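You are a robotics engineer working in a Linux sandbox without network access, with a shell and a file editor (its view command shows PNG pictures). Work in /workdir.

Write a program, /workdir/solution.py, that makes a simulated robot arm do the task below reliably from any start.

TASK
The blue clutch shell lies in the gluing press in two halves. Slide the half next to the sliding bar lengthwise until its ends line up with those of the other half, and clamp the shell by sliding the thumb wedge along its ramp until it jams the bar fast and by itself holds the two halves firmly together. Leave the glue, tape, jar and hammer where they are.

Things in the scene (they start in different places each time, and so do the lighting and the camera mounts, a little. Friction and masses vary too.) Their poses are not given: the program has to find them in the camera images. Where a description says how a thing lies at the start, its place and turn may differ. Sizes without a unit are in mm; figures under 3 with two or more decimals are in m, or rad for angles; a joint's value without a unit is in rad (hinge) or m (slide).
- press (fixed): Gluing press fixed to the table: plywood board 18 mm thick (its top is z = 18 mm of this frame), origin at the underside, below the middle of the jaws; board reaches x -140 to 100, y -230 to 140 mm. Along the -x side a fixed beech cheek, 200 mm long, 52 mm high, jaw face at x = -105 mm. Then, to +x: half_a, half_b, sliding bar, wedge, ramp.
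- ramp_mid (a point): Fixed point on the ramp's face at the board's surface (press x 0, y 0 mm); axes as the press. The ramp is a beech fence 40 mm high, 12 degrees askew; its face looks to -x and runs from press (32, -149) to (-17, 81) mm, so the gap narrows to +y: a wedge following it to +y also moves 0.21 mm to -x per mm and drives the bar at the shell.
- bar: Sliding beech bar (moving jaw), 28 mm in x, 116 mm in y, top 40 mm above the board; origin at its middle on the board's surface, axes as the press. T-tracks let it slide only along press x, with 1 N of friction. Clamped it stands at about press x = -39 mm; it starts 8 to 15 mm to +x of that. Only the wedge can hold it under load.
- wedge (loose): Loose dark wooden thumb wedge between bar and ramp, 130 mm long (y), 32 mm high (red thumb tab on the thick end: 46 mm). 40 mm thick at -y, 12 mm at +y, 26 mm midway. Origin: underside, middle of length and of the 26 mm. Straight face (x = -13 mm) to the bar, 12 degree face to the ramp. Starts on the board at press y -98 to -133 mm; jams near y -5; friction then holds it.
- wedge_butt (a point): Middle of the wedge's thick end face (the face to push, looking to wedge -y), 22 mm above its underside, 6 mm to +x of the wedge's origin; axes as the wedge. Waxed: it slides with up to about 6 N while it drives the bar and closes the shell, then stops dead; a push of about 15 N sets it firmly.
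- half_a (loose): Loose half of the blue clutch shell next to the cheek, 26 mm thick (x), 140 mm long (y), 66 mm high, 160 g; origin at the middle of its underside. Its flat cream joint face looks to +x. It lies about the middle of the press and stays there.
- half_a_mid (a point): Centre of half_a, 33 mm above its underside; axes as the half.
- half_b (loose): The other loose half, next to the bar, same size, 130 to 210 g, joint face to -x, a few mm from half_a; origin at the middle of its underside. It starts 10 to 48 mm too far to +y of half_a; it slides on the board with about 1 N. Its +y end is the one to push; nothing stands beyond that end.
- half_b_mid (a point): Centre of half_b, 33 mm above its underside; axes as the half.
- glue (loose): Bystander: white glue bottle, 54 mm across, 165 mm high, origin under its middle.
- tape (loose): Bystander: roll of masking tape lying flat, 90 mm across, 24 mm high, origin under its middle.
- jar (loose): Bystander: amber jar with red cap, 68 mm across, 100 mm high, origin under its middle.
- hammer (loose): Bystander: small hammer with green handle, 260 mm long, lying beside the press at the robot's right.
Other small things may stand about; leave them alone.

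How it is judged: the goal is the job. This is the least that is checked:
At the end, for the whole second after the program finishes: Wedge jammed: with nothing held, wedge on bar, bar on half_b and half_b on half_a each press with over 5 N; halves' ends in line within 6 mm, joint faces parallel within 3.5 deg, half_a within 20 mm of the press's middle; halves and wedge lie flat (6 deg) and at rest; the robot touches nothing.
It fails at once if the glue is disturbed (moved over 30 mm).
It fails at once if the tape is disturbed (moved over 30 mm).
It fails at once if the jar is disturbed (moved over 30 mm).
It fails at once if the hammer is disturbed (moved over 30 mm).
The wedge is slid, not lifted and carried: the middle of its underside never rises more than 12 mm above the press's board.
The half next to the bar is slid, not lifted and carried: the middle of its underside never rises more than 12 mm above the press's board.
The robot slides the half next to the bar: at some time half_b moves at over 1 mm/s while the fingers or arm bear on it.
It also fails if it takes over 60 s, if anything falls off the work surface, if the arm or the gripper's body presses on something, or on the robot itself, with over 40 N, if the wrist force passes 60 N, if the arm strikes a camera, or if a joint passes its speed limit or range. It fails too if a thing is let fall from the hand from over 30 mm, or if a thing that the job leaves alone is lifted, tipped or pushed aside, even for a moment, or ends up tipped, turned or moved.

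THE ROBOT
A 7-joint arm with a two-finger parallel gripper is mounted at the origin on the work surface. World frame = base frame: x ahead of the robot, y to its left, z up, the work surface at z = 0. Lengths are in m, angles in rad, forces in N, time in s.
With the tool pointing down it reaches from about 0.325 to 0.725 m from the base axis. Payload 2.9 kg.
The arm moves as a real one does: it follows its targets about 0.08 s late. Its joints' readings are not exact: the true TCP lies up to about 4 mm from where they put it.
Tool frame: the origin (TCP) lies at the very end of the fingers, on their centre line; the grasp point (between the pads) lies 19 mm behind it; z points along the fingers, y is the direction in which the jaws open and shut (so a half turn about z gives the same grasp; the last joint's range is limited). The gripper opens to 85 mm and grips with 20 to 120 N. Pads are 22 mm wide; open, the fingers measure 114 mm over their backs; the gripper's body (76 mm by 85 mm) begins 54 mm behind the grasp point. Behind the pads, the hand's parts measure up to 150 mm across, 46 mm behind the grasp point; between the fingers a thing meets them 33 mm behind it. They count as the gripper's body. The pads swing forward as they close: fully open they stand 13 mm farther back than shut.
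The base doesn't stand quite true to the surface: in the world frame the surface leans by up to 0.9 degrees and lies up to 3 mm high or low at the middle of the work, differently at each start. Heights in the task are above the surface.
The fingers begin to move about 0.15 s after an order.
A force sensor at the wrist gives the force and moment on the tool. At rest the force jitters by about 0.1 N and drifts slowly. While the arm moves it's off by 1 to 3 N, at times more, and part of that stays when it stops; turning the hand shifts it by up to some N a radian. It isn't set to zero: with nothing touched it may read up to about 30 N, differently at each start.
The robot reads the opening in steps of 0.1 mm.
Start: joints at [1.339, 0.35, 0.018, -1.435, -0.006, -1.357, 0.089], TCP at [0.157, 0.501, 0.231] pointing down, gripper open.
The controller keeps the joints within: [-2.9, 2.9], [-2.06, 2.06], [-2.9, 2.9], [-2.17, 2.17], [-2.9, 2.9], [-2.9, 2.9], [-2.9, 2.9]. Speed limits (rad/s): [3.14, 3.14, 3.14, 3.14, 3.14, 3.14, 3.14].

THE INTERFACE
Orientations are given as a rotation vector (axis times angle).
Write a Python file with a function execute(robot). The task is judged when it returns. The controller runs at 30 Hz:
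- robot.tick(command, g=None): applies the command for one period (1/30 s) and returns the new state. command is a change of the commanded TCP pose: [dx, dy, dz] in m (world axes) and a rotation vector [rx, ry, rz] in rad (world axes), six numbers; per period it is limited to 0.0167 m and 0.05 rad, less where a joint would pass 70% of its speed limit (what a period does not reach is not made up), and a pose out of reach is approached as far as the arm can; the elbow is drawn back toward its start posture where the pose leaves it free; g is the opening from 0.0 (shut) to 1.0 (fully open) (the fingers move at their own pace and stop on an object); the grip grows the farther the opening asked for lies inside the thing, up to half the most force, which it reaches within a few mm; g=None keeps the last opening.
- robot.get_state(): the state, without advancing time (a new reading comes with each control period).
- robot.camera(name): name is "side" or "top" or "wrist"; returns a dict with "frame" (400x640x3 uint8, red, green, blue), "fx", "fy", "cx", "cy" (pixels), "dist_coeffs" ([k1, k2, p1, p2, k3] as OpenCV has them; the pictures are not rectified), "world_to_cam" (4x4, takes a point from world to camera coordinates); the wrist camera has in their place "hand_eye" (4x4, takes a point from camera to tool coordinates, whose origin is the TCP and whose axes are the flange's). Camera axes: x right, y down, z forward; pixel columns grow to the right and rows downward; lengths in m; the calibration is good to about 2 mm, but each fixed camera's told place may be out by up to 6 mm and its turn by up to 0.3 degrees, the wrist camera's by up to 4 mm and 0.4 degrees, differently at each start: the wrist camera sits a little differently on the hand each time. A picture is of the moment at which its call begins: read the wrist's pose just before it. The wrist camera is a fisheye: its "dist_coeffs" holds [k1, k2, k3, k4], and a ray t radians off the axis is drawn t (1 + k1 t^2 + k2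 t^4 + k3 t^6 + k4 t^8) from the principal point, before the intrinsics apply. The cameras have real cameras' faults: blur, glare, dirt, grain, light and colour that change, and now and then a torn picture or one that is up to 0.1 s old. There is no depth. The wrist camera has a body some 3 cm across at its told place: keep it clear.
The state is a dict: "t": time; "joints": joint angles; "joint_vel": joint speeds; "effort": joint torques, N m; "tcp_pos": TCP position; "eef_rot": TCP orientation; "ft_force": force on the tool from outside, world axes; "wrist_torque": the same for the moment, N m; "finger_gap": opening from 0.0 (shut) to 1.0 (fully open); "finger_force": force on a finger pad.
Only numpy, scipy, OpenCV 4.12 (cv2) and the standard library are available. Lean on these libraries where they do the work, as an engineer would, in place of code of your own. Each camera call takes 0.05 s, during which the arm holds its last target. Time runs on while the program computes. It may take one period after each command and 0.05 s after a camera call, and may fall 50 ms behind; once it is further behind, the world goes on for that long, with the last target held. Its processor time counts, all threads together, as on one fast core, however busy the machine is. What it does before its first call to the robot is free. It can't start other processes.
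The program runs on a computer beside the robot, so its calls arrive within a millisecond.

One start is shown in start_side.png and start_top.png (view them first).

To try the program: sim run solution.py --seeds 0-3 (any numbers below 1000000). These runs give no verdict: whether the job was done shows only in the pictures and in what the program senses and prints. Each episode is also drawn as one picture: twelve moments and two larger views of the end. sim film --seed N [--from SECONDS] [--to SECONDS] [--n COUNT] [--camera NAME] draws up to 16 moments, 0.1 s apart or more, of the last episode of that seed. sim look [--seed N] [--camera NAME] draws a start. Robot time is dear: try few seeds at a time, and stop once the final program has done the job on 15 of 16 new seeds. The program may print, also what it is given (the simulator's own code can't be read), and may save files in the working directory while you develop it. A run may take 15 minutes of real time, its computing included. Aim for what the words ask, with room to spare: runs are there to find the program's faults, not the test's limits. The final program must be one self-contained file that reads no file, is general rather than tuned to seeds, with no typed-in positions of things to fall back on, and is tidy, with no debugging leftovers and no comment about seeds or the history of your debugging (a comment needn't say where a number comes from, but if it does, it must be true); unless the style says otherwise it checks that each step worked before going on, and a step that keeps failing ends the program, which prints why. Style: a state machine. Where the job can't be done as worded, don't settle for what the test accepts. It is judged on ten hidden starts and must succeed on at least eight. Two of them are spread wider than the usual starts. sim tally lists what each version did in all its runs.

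View /workdir/start_side.png

View /workdir/start_top.png

```bash
cd /workdir; ls -la; sim --help; sim run --help; sim look --help; sim film --help; nproc; python3 -c "import cv2, scipy, numpy; print(cv2.__version__, scipy.__version__, numpy.__version__)"; python3 -c "import matplotlib"
```

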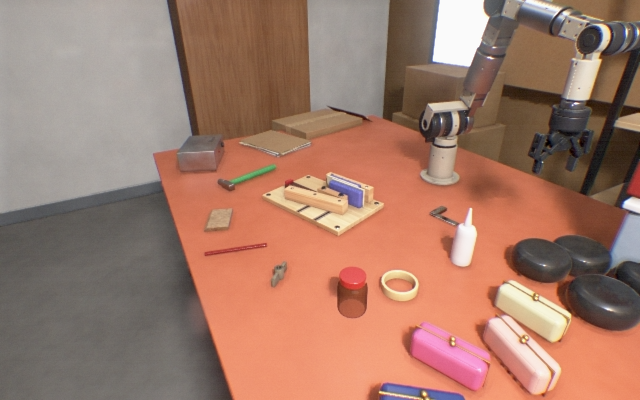

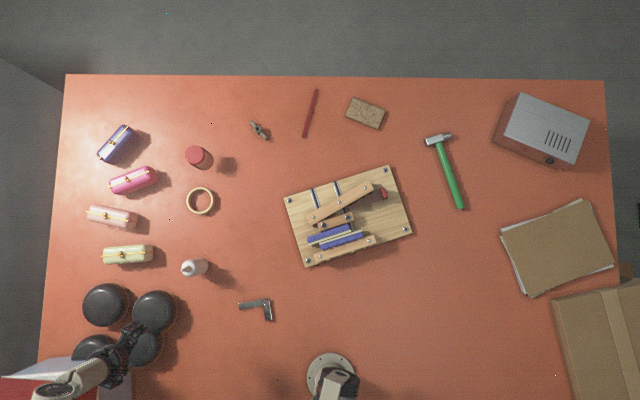

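```text
total 780
drwxr-xr-x  3 agent agent   4096 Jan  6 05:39 .
drwxr-xr-x 23 root  root    4096 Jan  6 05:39 ..
drwxr-xr-x  2 agent agent   4096 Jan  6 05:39 pics
-rw-r--r--  1 agent agent 337920 Jan  1  1970 start_side.png
-rw-r--r--  1 agent agent 444644 Jan  1  1970 start_top.png
usage: sim [-h] {run,look,film,tally} ...

positional arguments:
  {run,look,film,tally}

options:
  -h, --help            show this help message and exit
usage: sim run [-h] [--seeds SEEDS] [--film] program

positional arguments:
  program

options:
  -h, --help     show this help message and exit
  --seeds SEEDS
  --film
usage: sim look [-h] [--seed SEED] [--camera CAMERA]

options:
  -h, --help       show this help message and exit
  --seed SEED
  --camera CAMERA
usage: sim film [-h] [--seed SEED] [--from START] [--to STOP] [--n N]
                [--camera CAMERA]

options:
  -h, --help       show this help message and exit
  --seed SEED
  --from START
  --to STOP
  --n N
  --camera CAMERA
4
4.12.0 1.16.1 2.3.5
Traceback (most recent call last):
  File "<string>", line 1, in <module>
    import matplotlib
ModuleNotFoundError: No module named 'matplotlib'
```

```bash
cd /workdir; for s in 1 2 3 4 5 6; do sim look --seed $s --camera top; done; sim look --seed 1 --camera wrist; ls pics; sim tally
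python3 -c "
import cv2
a=cv2.imread('start_top.png')[150:290,265:435];b=cv2.imread('start_side.png')[135:275,240:410]
cv2.imwrite('z.png',cv2.resize(cv2.hconcat([a,b]),None,fx=5,fy=5,interpolation=cv2.INTER_CUBIC))"
```

View /workdir/z.png

```text
picture: /workdir/pics/look_1.png
picture: /workdir/pics/look_2.png
picture: /workdir/pics/look_3.png
picture: /workdir/pics/look_4.png
picture: /workdir/pics/look_5.png
picture: /workdir/pics/look_6.png
picture: /workdir/pics/look_7.png
look_1.png
look_2.png
look_3.png
look_4.png
look_5.png
look_6.png
look_7.png
no runs yet
```

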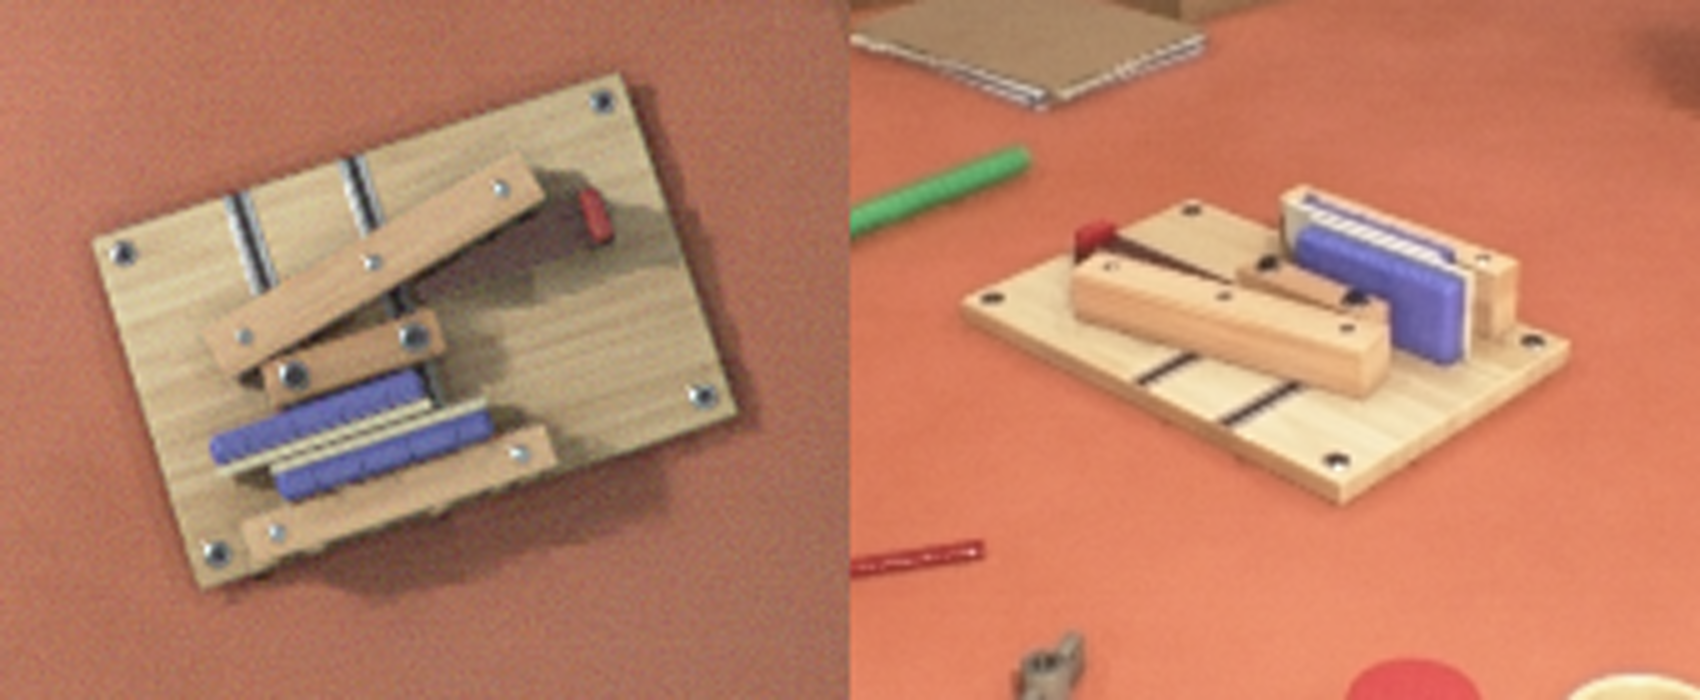

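```bash
cd /workdir; python3 -c "
import cv2
im=[cv2.imread(f'pics/look_{i}.png') for i in range(1,8)]
print([i.shape for i in im])
cv2.imwrite('z.png',cv2.vconcat([cv2.hconcat(im[:3]),cv2.hconcat(im[3:6])]))"
```

View /workdir/z.png

View /workdir/pics/look_7.png

```text
[(400, 640, 3), (400, 640, 3), (400, 640, 3), (400, 640, 3), (400, 640, 3), (400, 640, 3), (400, 640, 3)]
```

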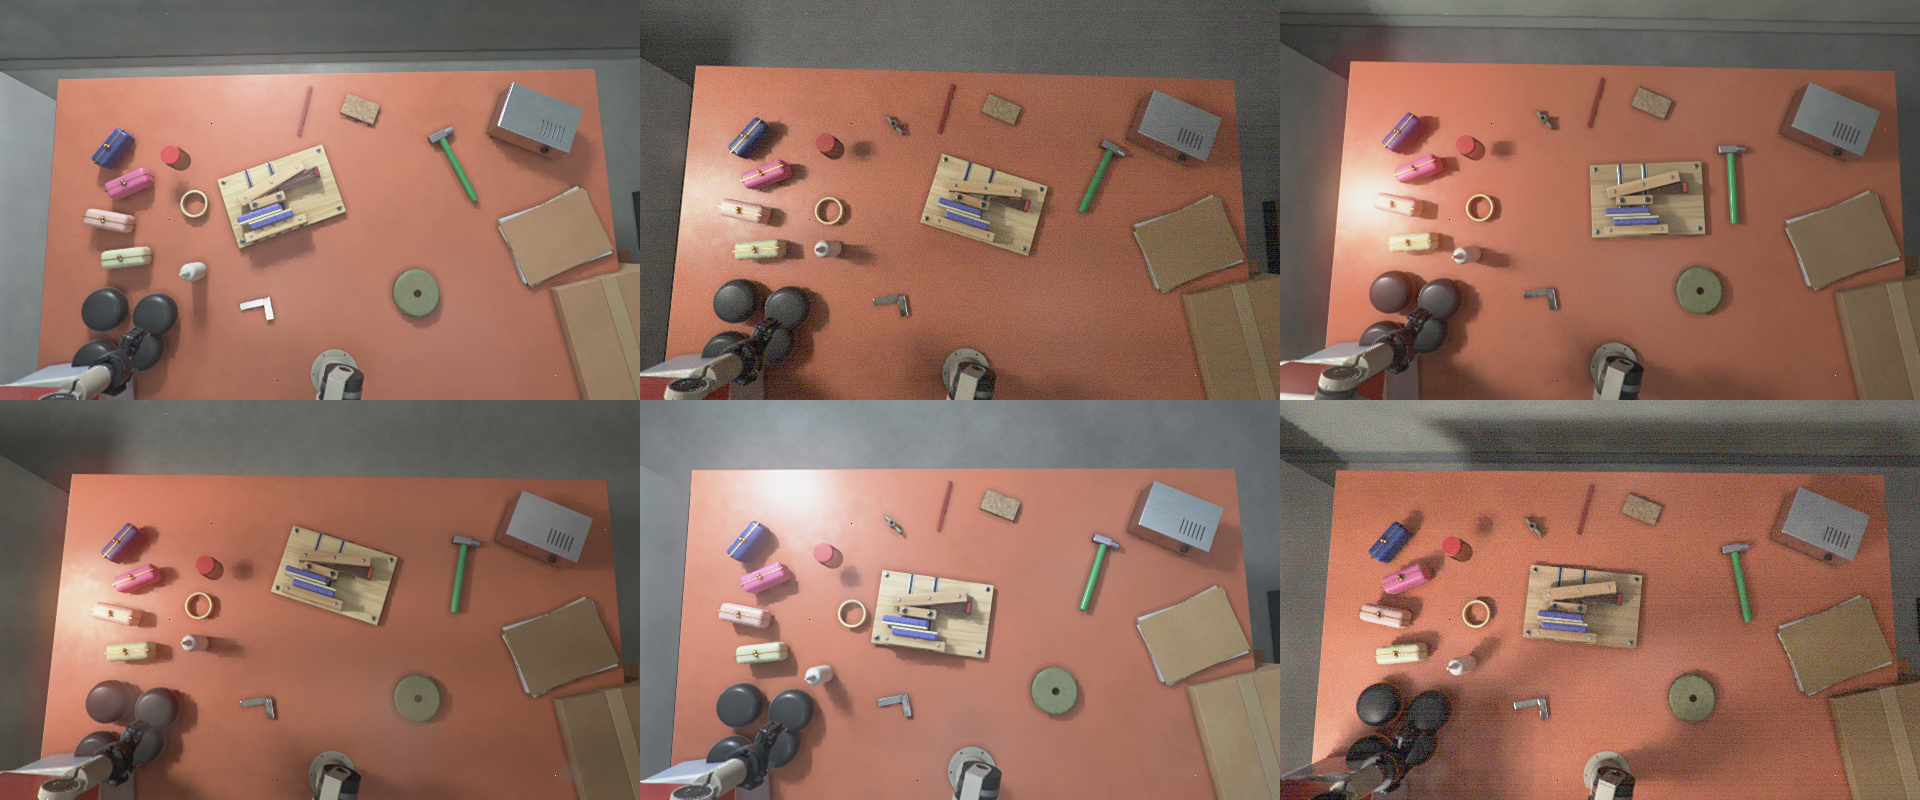

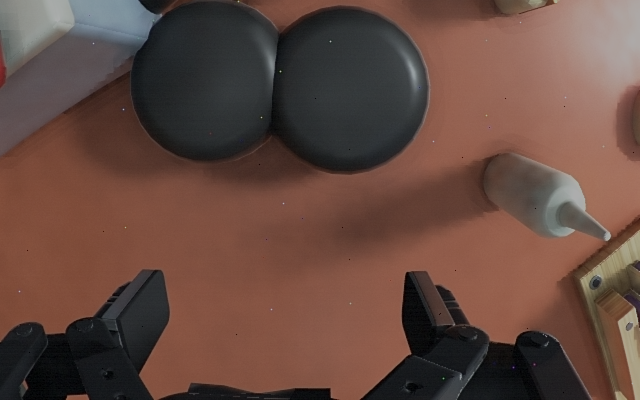

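```bash
cd /workdir; mkdir -p data; cat > grab.py <<'E'
import pickle, numpy as np, time
def execute(robot):
    s=robot.get_state()
    d={'state':s}
    for n in ('top','side','wrist'):
        d[n]=[robot.camera(n) for _ in range(3)]
        print(n,{k:(np.round(v,4).tolist()) for k,v in d[n][0].items() if k!='frame'})
    print(s)
    pickle.dump(d,open('data/g_%d.pkl'%(int(d['top'][0]['frame'].sum())%100000),'wb'))
E
sim run grab.py --seeds 1-2; ls data pics
```

```text
seed 1: ran (1.75 s)
  peaks (forces smoothed over 0.04 s; joint_speed as a share of its limit): {'wrist_N': 0.2, 'joint_speed': 0.01}
  printed:
    top {'fx': 366.18, 'fy': 366.23, 'cx': 321.49, 'cy': 195.12, 'dist_coeffs': [-0.033, 0.0374, 0.0003, -0.0001, -0.013], 'world_to_cam': [[-0.0201, -0.9998, -0.0021, 0.0496], [-0.9937, 0.0202, -0.1099, 0.5633], [0.1099, -0.0001, -0.9939, 1.1626], [0.0, 0.0, 0.0, 1.0]]}
    side {'fx': 361.7583, 'fy': 361.3083, 'cx': 316.2333, 'cy': 201.15, 'dist_coeffs': [-0.0552, 0.0623, -0.0002, 0.0015, -0.0211], 'world_to_cam': [[-0.8892, 0.4574, -0.0096, 0.4835], [0.2152, 0.3996, -0.8911, -0.0816], [-0.4037, -0.7944, -0.4538, 1.4694], [0.0, 0.0, 0.0, 1.0]]}
    wrist {'fx': 419.3, 'fy': 419.0, 'cx': 319.5, 'cy': 199.5, 'dist_coeffs': [-0.012, 0.0, 0.0, 0.0], 'hand_eye': [[-0.0006, -0.9606, -0.278, 0.0702], [1.0, -0.0009, 0.0011, 0.0125], [-0.0014, -0.278, 0.9606, -0.1428], [0.0, 0.0, 0.0, 1.0]]}
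    {'t': 0.0, 'joints': array([ 1.34304676,  0.34979692,  0.02226834, -1.43476045, -0.0059374 ,
           -1.35678687,  0.09099075]), 'joint_vel': array([-0.01003853, -0.00093454, -0.00161103,  0.00315494, -0.00055711,
            0.00199805,  0.00132193]), 'effort': array([ -0.75399336, -35.0453379 ,  -1.62694607,  17.35258858,
            -2.28204963,   0.04113648,   0.05322389]), 'tcp_pos': array([0.15244044, 0.5027605 , 0.23099805]), 'eef_rot': array([-2.52395596e+00, -1.86796077e+00,  1.51878583e-03]), 'ft_force': array([  1.6582615 , -10.58929914,  -4.80107567]), 'wrist_torque': array([-0.11523631,  0.02305191, -0.11646409]), 'finger_force': 0.0, 'finger_gap': 1.0000936768149882}
seed 2: ran (1.75 s)
  peaks (forces smoothed over 0.04 s; joint_speed as a share of its limit): {'wrist_N': 0.01, 'joint_speed': 0.0}
  printed:
    top {'fx': 366.18, 'fy': 366.23, 'cx': 321.49, 'cy': 195.12, 'dist_coeffs': [-0.033, 0.0374, 0.0003, -0.0001, -0.013], 'world_to_cam': [[0.0145, -0.9998, 0.0162, 0.0157], [-0.9926, -0.0163, -0.1201, 0.5702], [0.1203, -0.0143, -0.9926, 1.1609], [0.0, 0.0, 0.0, 1.0]]}
    side {'fx': 361.7583, 'fy': 361.3083, 'cx': 316.2333, 'cy': 201.15, 'dist_coeffs': [-0.0552, 0.0623, -0.0002, 0.0015, -0.0211], 'world_to_cam': [[-0.9074, 0.4201, 0.007, 0.5184], [0.1976, 0.4414, -0.8753, -0.0755], [-0.3708, -0.7929, -0.4836, 1.4631], [0.0, 0.0, 0.0, 1.0]]}
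    wrist {'fx': 419.3, 'fy': 419.0, 'cx': 319.5, 'cy': 199.5, 'dist_coeffs': [-0.012, 0.0, 0.0, 0.0], 'hand_eye': [[-0.0006, -0.9606, -0.278, 0.0702], [1.0, -0.0009, 0.0011, 0.0125], [-0.0014, -0.278, 0.9606, -0.1428], [0.0, 0.0, 0.0, 1.0]]}
    {'t': 0.0, 'joints': array([ 1.33491321e+00,  3.49802239e-01,  2.22930445e-02, -1.43475491e+00,
           -1.07106700e-03, -1.35563581e+00,  9.07184342e-02]), 'joint_vel': array([ 0.00152739,  0.00020837,  0.00130313, -0.00086491,  0.00144204,
            0.00010194,  0.00027862]), 'effort': array([-1.59733980e-02, -3.56365460e+01, -1.19002597e+00,  1.72155038e+01,
           -1.13678792e+00, -8.74398493e-02, -9.38020579e-03]), 'tcp_pos': array([0.15512457, 0.50212631, 0.23075271]), 'eef_rot': array([-2.52872084, -1.85417732,  0.00510118]), 'ft_force': array([ -0.43189882,  -4.04144304, -15.97669595]), 'wrist_torque': array([ 0.12995699,  0.23012741, -0.0637872 ]), 'finger_force': 0.0, 'finger_gap': 1.0000936768149882}
2 run
data:
g_21881.pkl
g_38336.pkl

pics:
look_1.png
look_2.png
look_3.png
look_4.png
look_5.png
look_6.png
look_7.png
```

```bash
cd /workdir; cat > base.py <<'E'
import pickle, time
import cv2, numpy as np
from scipy.spatial.transform import Rotation as Rot
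cv2.setNumThreads(1)
class View:
    def __init__(s, shot, state=None):
        s.img=shot['frame']; s.K=np.array([[shot['fx'],0,shot['cx']],[0,shot['fy'],shot['cy']],[0,0,1.]])
        s.D=np.array(shot['dist_coeffs'],float); s.fish='hand_eye' in shot
        if s.fish:
            T=np.eye(4);T[:3,:3]=Rot.from_rotvec(state['eef_rot']).as_matrix();T[:3,3]=state['tcp_pos']
            s.T=np.linalg.inv(T@np.array(shot['hand_eye']))
        else: s.T=np.array(shot['world_to_cam'],float)
    def project(s,P):
        P=np.asarray(P,float);c=(P.reshape(-1,3)@s.T[:3,:3].T+s.T[:3,3]).reshape(-1,1,3);z=np.zeros(3)
        f=cv2.fisheye.projectPoints if s.fish else cv2.projectPoints
        return f(c,z,z,s.K,s.D)[0].reshape(P.shape[:-1]+(2,))
    def back(s,uv,z):
        uv=np.asarray(uv,float).reshape(-1,1,2)
        n=(cv2.fisheye.undistortPoints if s.fish else cv2.undistortPoints)(uv,s.K,s.D).reshape(-1,2)
        Ti=np.linalg.inv(s.T);d=np.c_[n,np.ones(len(n))]@Ti[:3,:3].T
        return Ti[:3,3]+d*((z-Ti[2,3])/d[:,2])[:,None]
def rough(v):
    im=cv2.GaussianBlur(v.img,(0,0),1).astype(np.float32)
    h=cv2.cvtColor(im/255,cv2.COLOR_RGB2HSV)
    m=((h[...,0]>26)&(h[...,0]<270)).astype(np.uint8)
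    m=cv2.morphologyEx(m,cv2.MORPH_CLOSE,np.ones((3,3)))
    best=None
    for c in cv2.findContours(m,cv2.RETR_LIST,cv2.CHAIN_APPROX_NONE)[0]:
        if len(c)<100: continue
        (x,y),(a,b),t=cv2.minAreaRect(v.back(c,.018)[:,:2].astype(np.float32))
        if a>b: a,b,t=b,a,t+90
        e=abs(a-.24)+abs(b-.37)
        if best is None or e<best[0]: best=(e,x,y,np.radians((t+90)%180-90))
    e,x,y,t=best
    return np.array([x,y,0])+Rot.from_euler('z',t).apply([.02,.045,0]),t,e
E
cat base.py > grab.py; cat >> grab.py <<'E'
def execute(robot):
    s=robot.get_state(); d={'top':robot.camera('top'),'side':robot.camera('side'),'w':[]}
    o,t,e=rough(View(d['top'])); print(o,t,e)
    Rp=Rot.from_euler('z',t)
    cur=[np.array(s['tcp_pos']),Rot.from_rotvec(s['eef_rot'])]
    def go(p,yaw):
        p=o+Rp.apply(p);R=Rot.from_euler('z',t+np.radians(yaw))*Rot.from_euler('x',np.pi)
        dp=p-cur[0];dr=(R*cur[1].inv()).as_rotvec()
        n=int(30*1.57*max(np.linalg.norm(dp)/.3,np.linalg.norm(dr)/1.2,.4))
        for w in np.diff(.5-.5*np.cos(np.linspace(0,np.pi,n+1))): robot.tick(np.r_[dp,dr]*w,0.)
        cur[:]=p,R
        for i in range(15):
            s=robot.tick(np.zeros(6))
            if i in(3,7,14):print(i,np.round((s['tcp_pos']-p)*1e3,2),end=' ')
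        print(np.round((Rot.from_rotvec(s['eef_rot'])*R.inv()).as_rotvec(),4),np.round(s['ft_force'],2),np.round(s['joints'],2),s['t'])
        d['w'].append((robot.camera('wrist'),s))
    go([-.02,-.045,.24],0)
    go([-.04,-.045,.18],0)
    go([-.10,0.,.14],0)
    go([-.06,.06,.20],-90)
    go([-.06,.09,.11],-90)
    d['side2']=robot.camera('side')
    go([-.02,-.09,.20],-90)
    go([-.02,-.1,.13],0)
    go([-.02,-.15,.20],90)
    go([-.04,0,.20],90)
    pickle.dump(d,open('data/w_%d.pkl'%(int(abs(o[1])*1e4)),'wb'))
E
python3 -c "
from base import *
import glob
for f in glob.glob('data/g_*'): print(rough(View(pickle.load(open(f,'rb'))['top'][0])))"
```

```text
(array([ 0.57639142, -0.01412878,  0.        ]), np.float64(-0.28865323949290894), 0.0099779510498047)
(array([0.57253966, 0.22117981, 0.        ]), np.float64(0.3116885509471719), 0.002907633185386671)
```

```bash
cd /workdir; sim run grab.py --seeds 1-2; ls data; python3 -c "
from base import *
import glob
for k,f in enumerate(sorted(glob.glob('data/w_*'))):
    d=pickle.load(open(f,'rb'));im=[w[0]['frame'][...,::-1] for w in d['w']]
    cv2.imwrite(f'z{k}.png',np.vstack([np.hstack(im[i:i+3]) for i in (0,3,6)]))"
```

View /workdir/z0.png

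View /workdir/z1.png

```text
seed 1: ran (18.9 s)
  peaks (forces smoothed over 0.04 s; joint_speed as a share of its limit): {'wrist_N': 3.07, 'joint_speed': 0.4}
  printed:
    [0.57253966 0.22117981 0.        ] 0.3116885509471719 0.002907633185386671
    3 [ 3.88 -1.64 -0.02] 7 [ 4.26 -0.27 -0.64] 14 [ 3.95  2.73 -0.98] [-0.0027  0.0015  0.0007] [  0.98 -10.42  -4.7 ] [ 0.44  0.55 -0.12 -1.13  0.06 -1.47  0.02] 3.3667
    3 [ 3.95 -1.06  0.34] 7 [ 4.01 -0.84  0.53] 14 [ 4.06 -1.33  0.38] [-0.0018 -0.0005 -0.0057] [  1.3  -10.64  -4.96] [ 0.42  0.52 -0.08 -1.33  0.04 -1.29  0.03] 4.5167
    3 [ 4.25 -1.47  0.58] 7 [ 4.33 -2.04  0.5 ] 14 [ 4.02 -1.62  0.36] [-0.0023 -0.0005 -0.0061] [  0.78 -10.65  -4.62] [ 0.51  0.42 -0.07 -1.59  0.03 -1.13  0.13] 5.6667
    3 [ 3.03 -1.39  1.26] 7 [ 3.72 -1.33  0.66] 14 [ 4.87 -0.97 -0.34] [-0.0007  0.0019 -0.0064] [ 0.71 -9.85 -4.84] [ 0.66  0.5  -0.16 -1.32  0.08 -1.33  1.76] 8.25
    3 [ 5.   -2.2   2.35] 7 [ 3.96 -0.66  1.26] 14 [ 3.76 -1.23 -0.39] [-0.0013  0.0028 -0.0053] [ 0.79 -9.72 -5.03] [ 0.66  0.57 -0.09 -1.45  0.05 -1.13  1.83] 9.4
    3 [ 3.93 -3.77  0.87] 7 [ 3.62 -0.69  0.49] 14 [3.53 2.79 0.09] [0.0002 0.002  0.0015] [ 0.73 -9.6  -4.76] [ 0.31  0.55 -0.03 -1.22  0.01 -1.37  1.54] 11.0667
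    3 [ 5.24 -2.93  1.85] 7 [ 4.29 -2.97  0.62] 14 [ 2.63 -2.28 -0.9 ] [-0.0036  0.0029 -0.0047] [  1.57 -10.43  -4.86] [ 0.14  0.56  0.2  -1.39 -0.12 -1.21  0.05] 13.65
    3 [ 4.75 -7.3  -2.9 ] 7 [ 4.39 -3.78 -1.16] 14 [3.81 1.15 0.25] [ 0.0001 -0.0021 -0.0015] [  1.77 -10.09  -4.78] [ 0.01  0.52  0.3  -1.26 -0.15 -1.38 -1.58] 16.2333
    3 [4.27 1.47 2.  ] 7 [ 4.44 -2.19  1.83] 14 [ 3.24 -2.98  1.58] [-0.0004 -0.003  -0.0081] [  1.86 -10.14  -4.99] [ 0.29  0.45  0.23 -1.37 -0.1  -1.33 -1.35] 17.55
seed 2: ran (19.67 s)
  peaks (forces smoothed over 0.04 s; joint_speed as a share of its limit): {'wrist_N': 3.62, 'joint_speed': 0.4}
  printed:
    [ 0.57639142 -0.01412878  0.        ] -0.28865323949290894 0.0099779510498047
    3 [ 1.49 -0.91 -0.34] 7 [ 2.62  0.69 -1.3 ] 14 [2.46 2.23 0.25] [-0.0065  0.0041  0.0086] [ -0.93  -4.63 -15.85] [ 0.15  0.46 -0.24 -1.28  0.1  -1.42  0.2 ] 4.1333
    3 [ 1.49 -0.63  0.66] 7 [ 1.61 -0.57  0.78] 14 [ 1.49 -0.84  0.62] [-0.0062  0.0026  0.003 ] [ -0.78  -4.47 -15.47] [ 0.12  0.43 -0.17 -1.47  0.07 -1.25  0.23] 5.2833
    3 [ 1.04 -1.82  0.84] 7 [ 1.28 -0.36  0.67] 14 [ 1.37 -0.61  0.55] [-0.0063  0.003   0.0034] [ -0.41  -4.55 -15.87] [ 0.22  0.36 -0.13 -1.69  0.04 -1.1   0.37] 6.4333
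    3 [ 0.47 -0.67  1.33] 7 [ 1.17 -0.74  0.71] 14 [ 2.4  -0.68 -0.34] [0.0023 0.0069 0.0024] [ -0.82  -4.17 -15.9 ] [ 0.32  0.45 -0.19 -1.39  0.09 -1.31  1.98] 9.0167
    3 [ 1.88 -0.77  2.69] 7 [ 1.69 -0.28  1.63] 14 [ 1.29 -0.72 -0.06] [0.0024 0.0073 0.0032] [ -0.72  -4.05 -15.99] [ 0.31  0.54 -0.11 -1.5   0.07 -1.12  2.05] 10.1667
    3 [ 0.17 -3.38 -0.82] 7 [ 1.25  0.43 -0.24] 14 [2.2  1.32 0.76] [0.0024 0.0053 0.0079] [ -0.52  -4.34 -15.68] [-0.03  0.43 -0.09 -1.41  0.04 -1.31  1.73] 11.8333
    3 [ 2.53 -2.04  3.63] 7 [ 1.62 -2.41  1.86] 14 [ 0.41 -1.26  0.01] [-0.0069  0.0049  0.0039] [ -0.27  -4.1  -16.  ] [-0.21  0.44  0.13 -1.58 -0.07 -1.13  0.23] 14.4167
    3 [ 1.01 -1.75 -2.35] 7 [ 1.28 -1.37 -0.81] 14 [ 1.47 -1.04  0.62] [-0.0029 -0.0066  0.0027] [ -0.27  -4.58 -16.29] [-0.36  0.36  0.22 -1.5  -0.08 -1.28 -1.42] 17.0
    3 [1.28 1.67 2.58] 7 [ 1.39 -0.98  1.56] 14 [ 1.57 -2.1   0.85] [-0.0054 -0.0069  0.0021] [ 1.000e-02 -3.890e+00 -1.596e+01] [-0.07  0.37  0.19 -1.49 -0.08 -1.29 -1.15] 18.3167
seed 1 drawn, picture: /workdir/pics/film_4_1.png
seed 2 drawn, picture: /workdir/pics/film_4_2.png
2 run
g_21881.pkl
g_38336.pkl
w_141.pkl
w_2211.pkl
```

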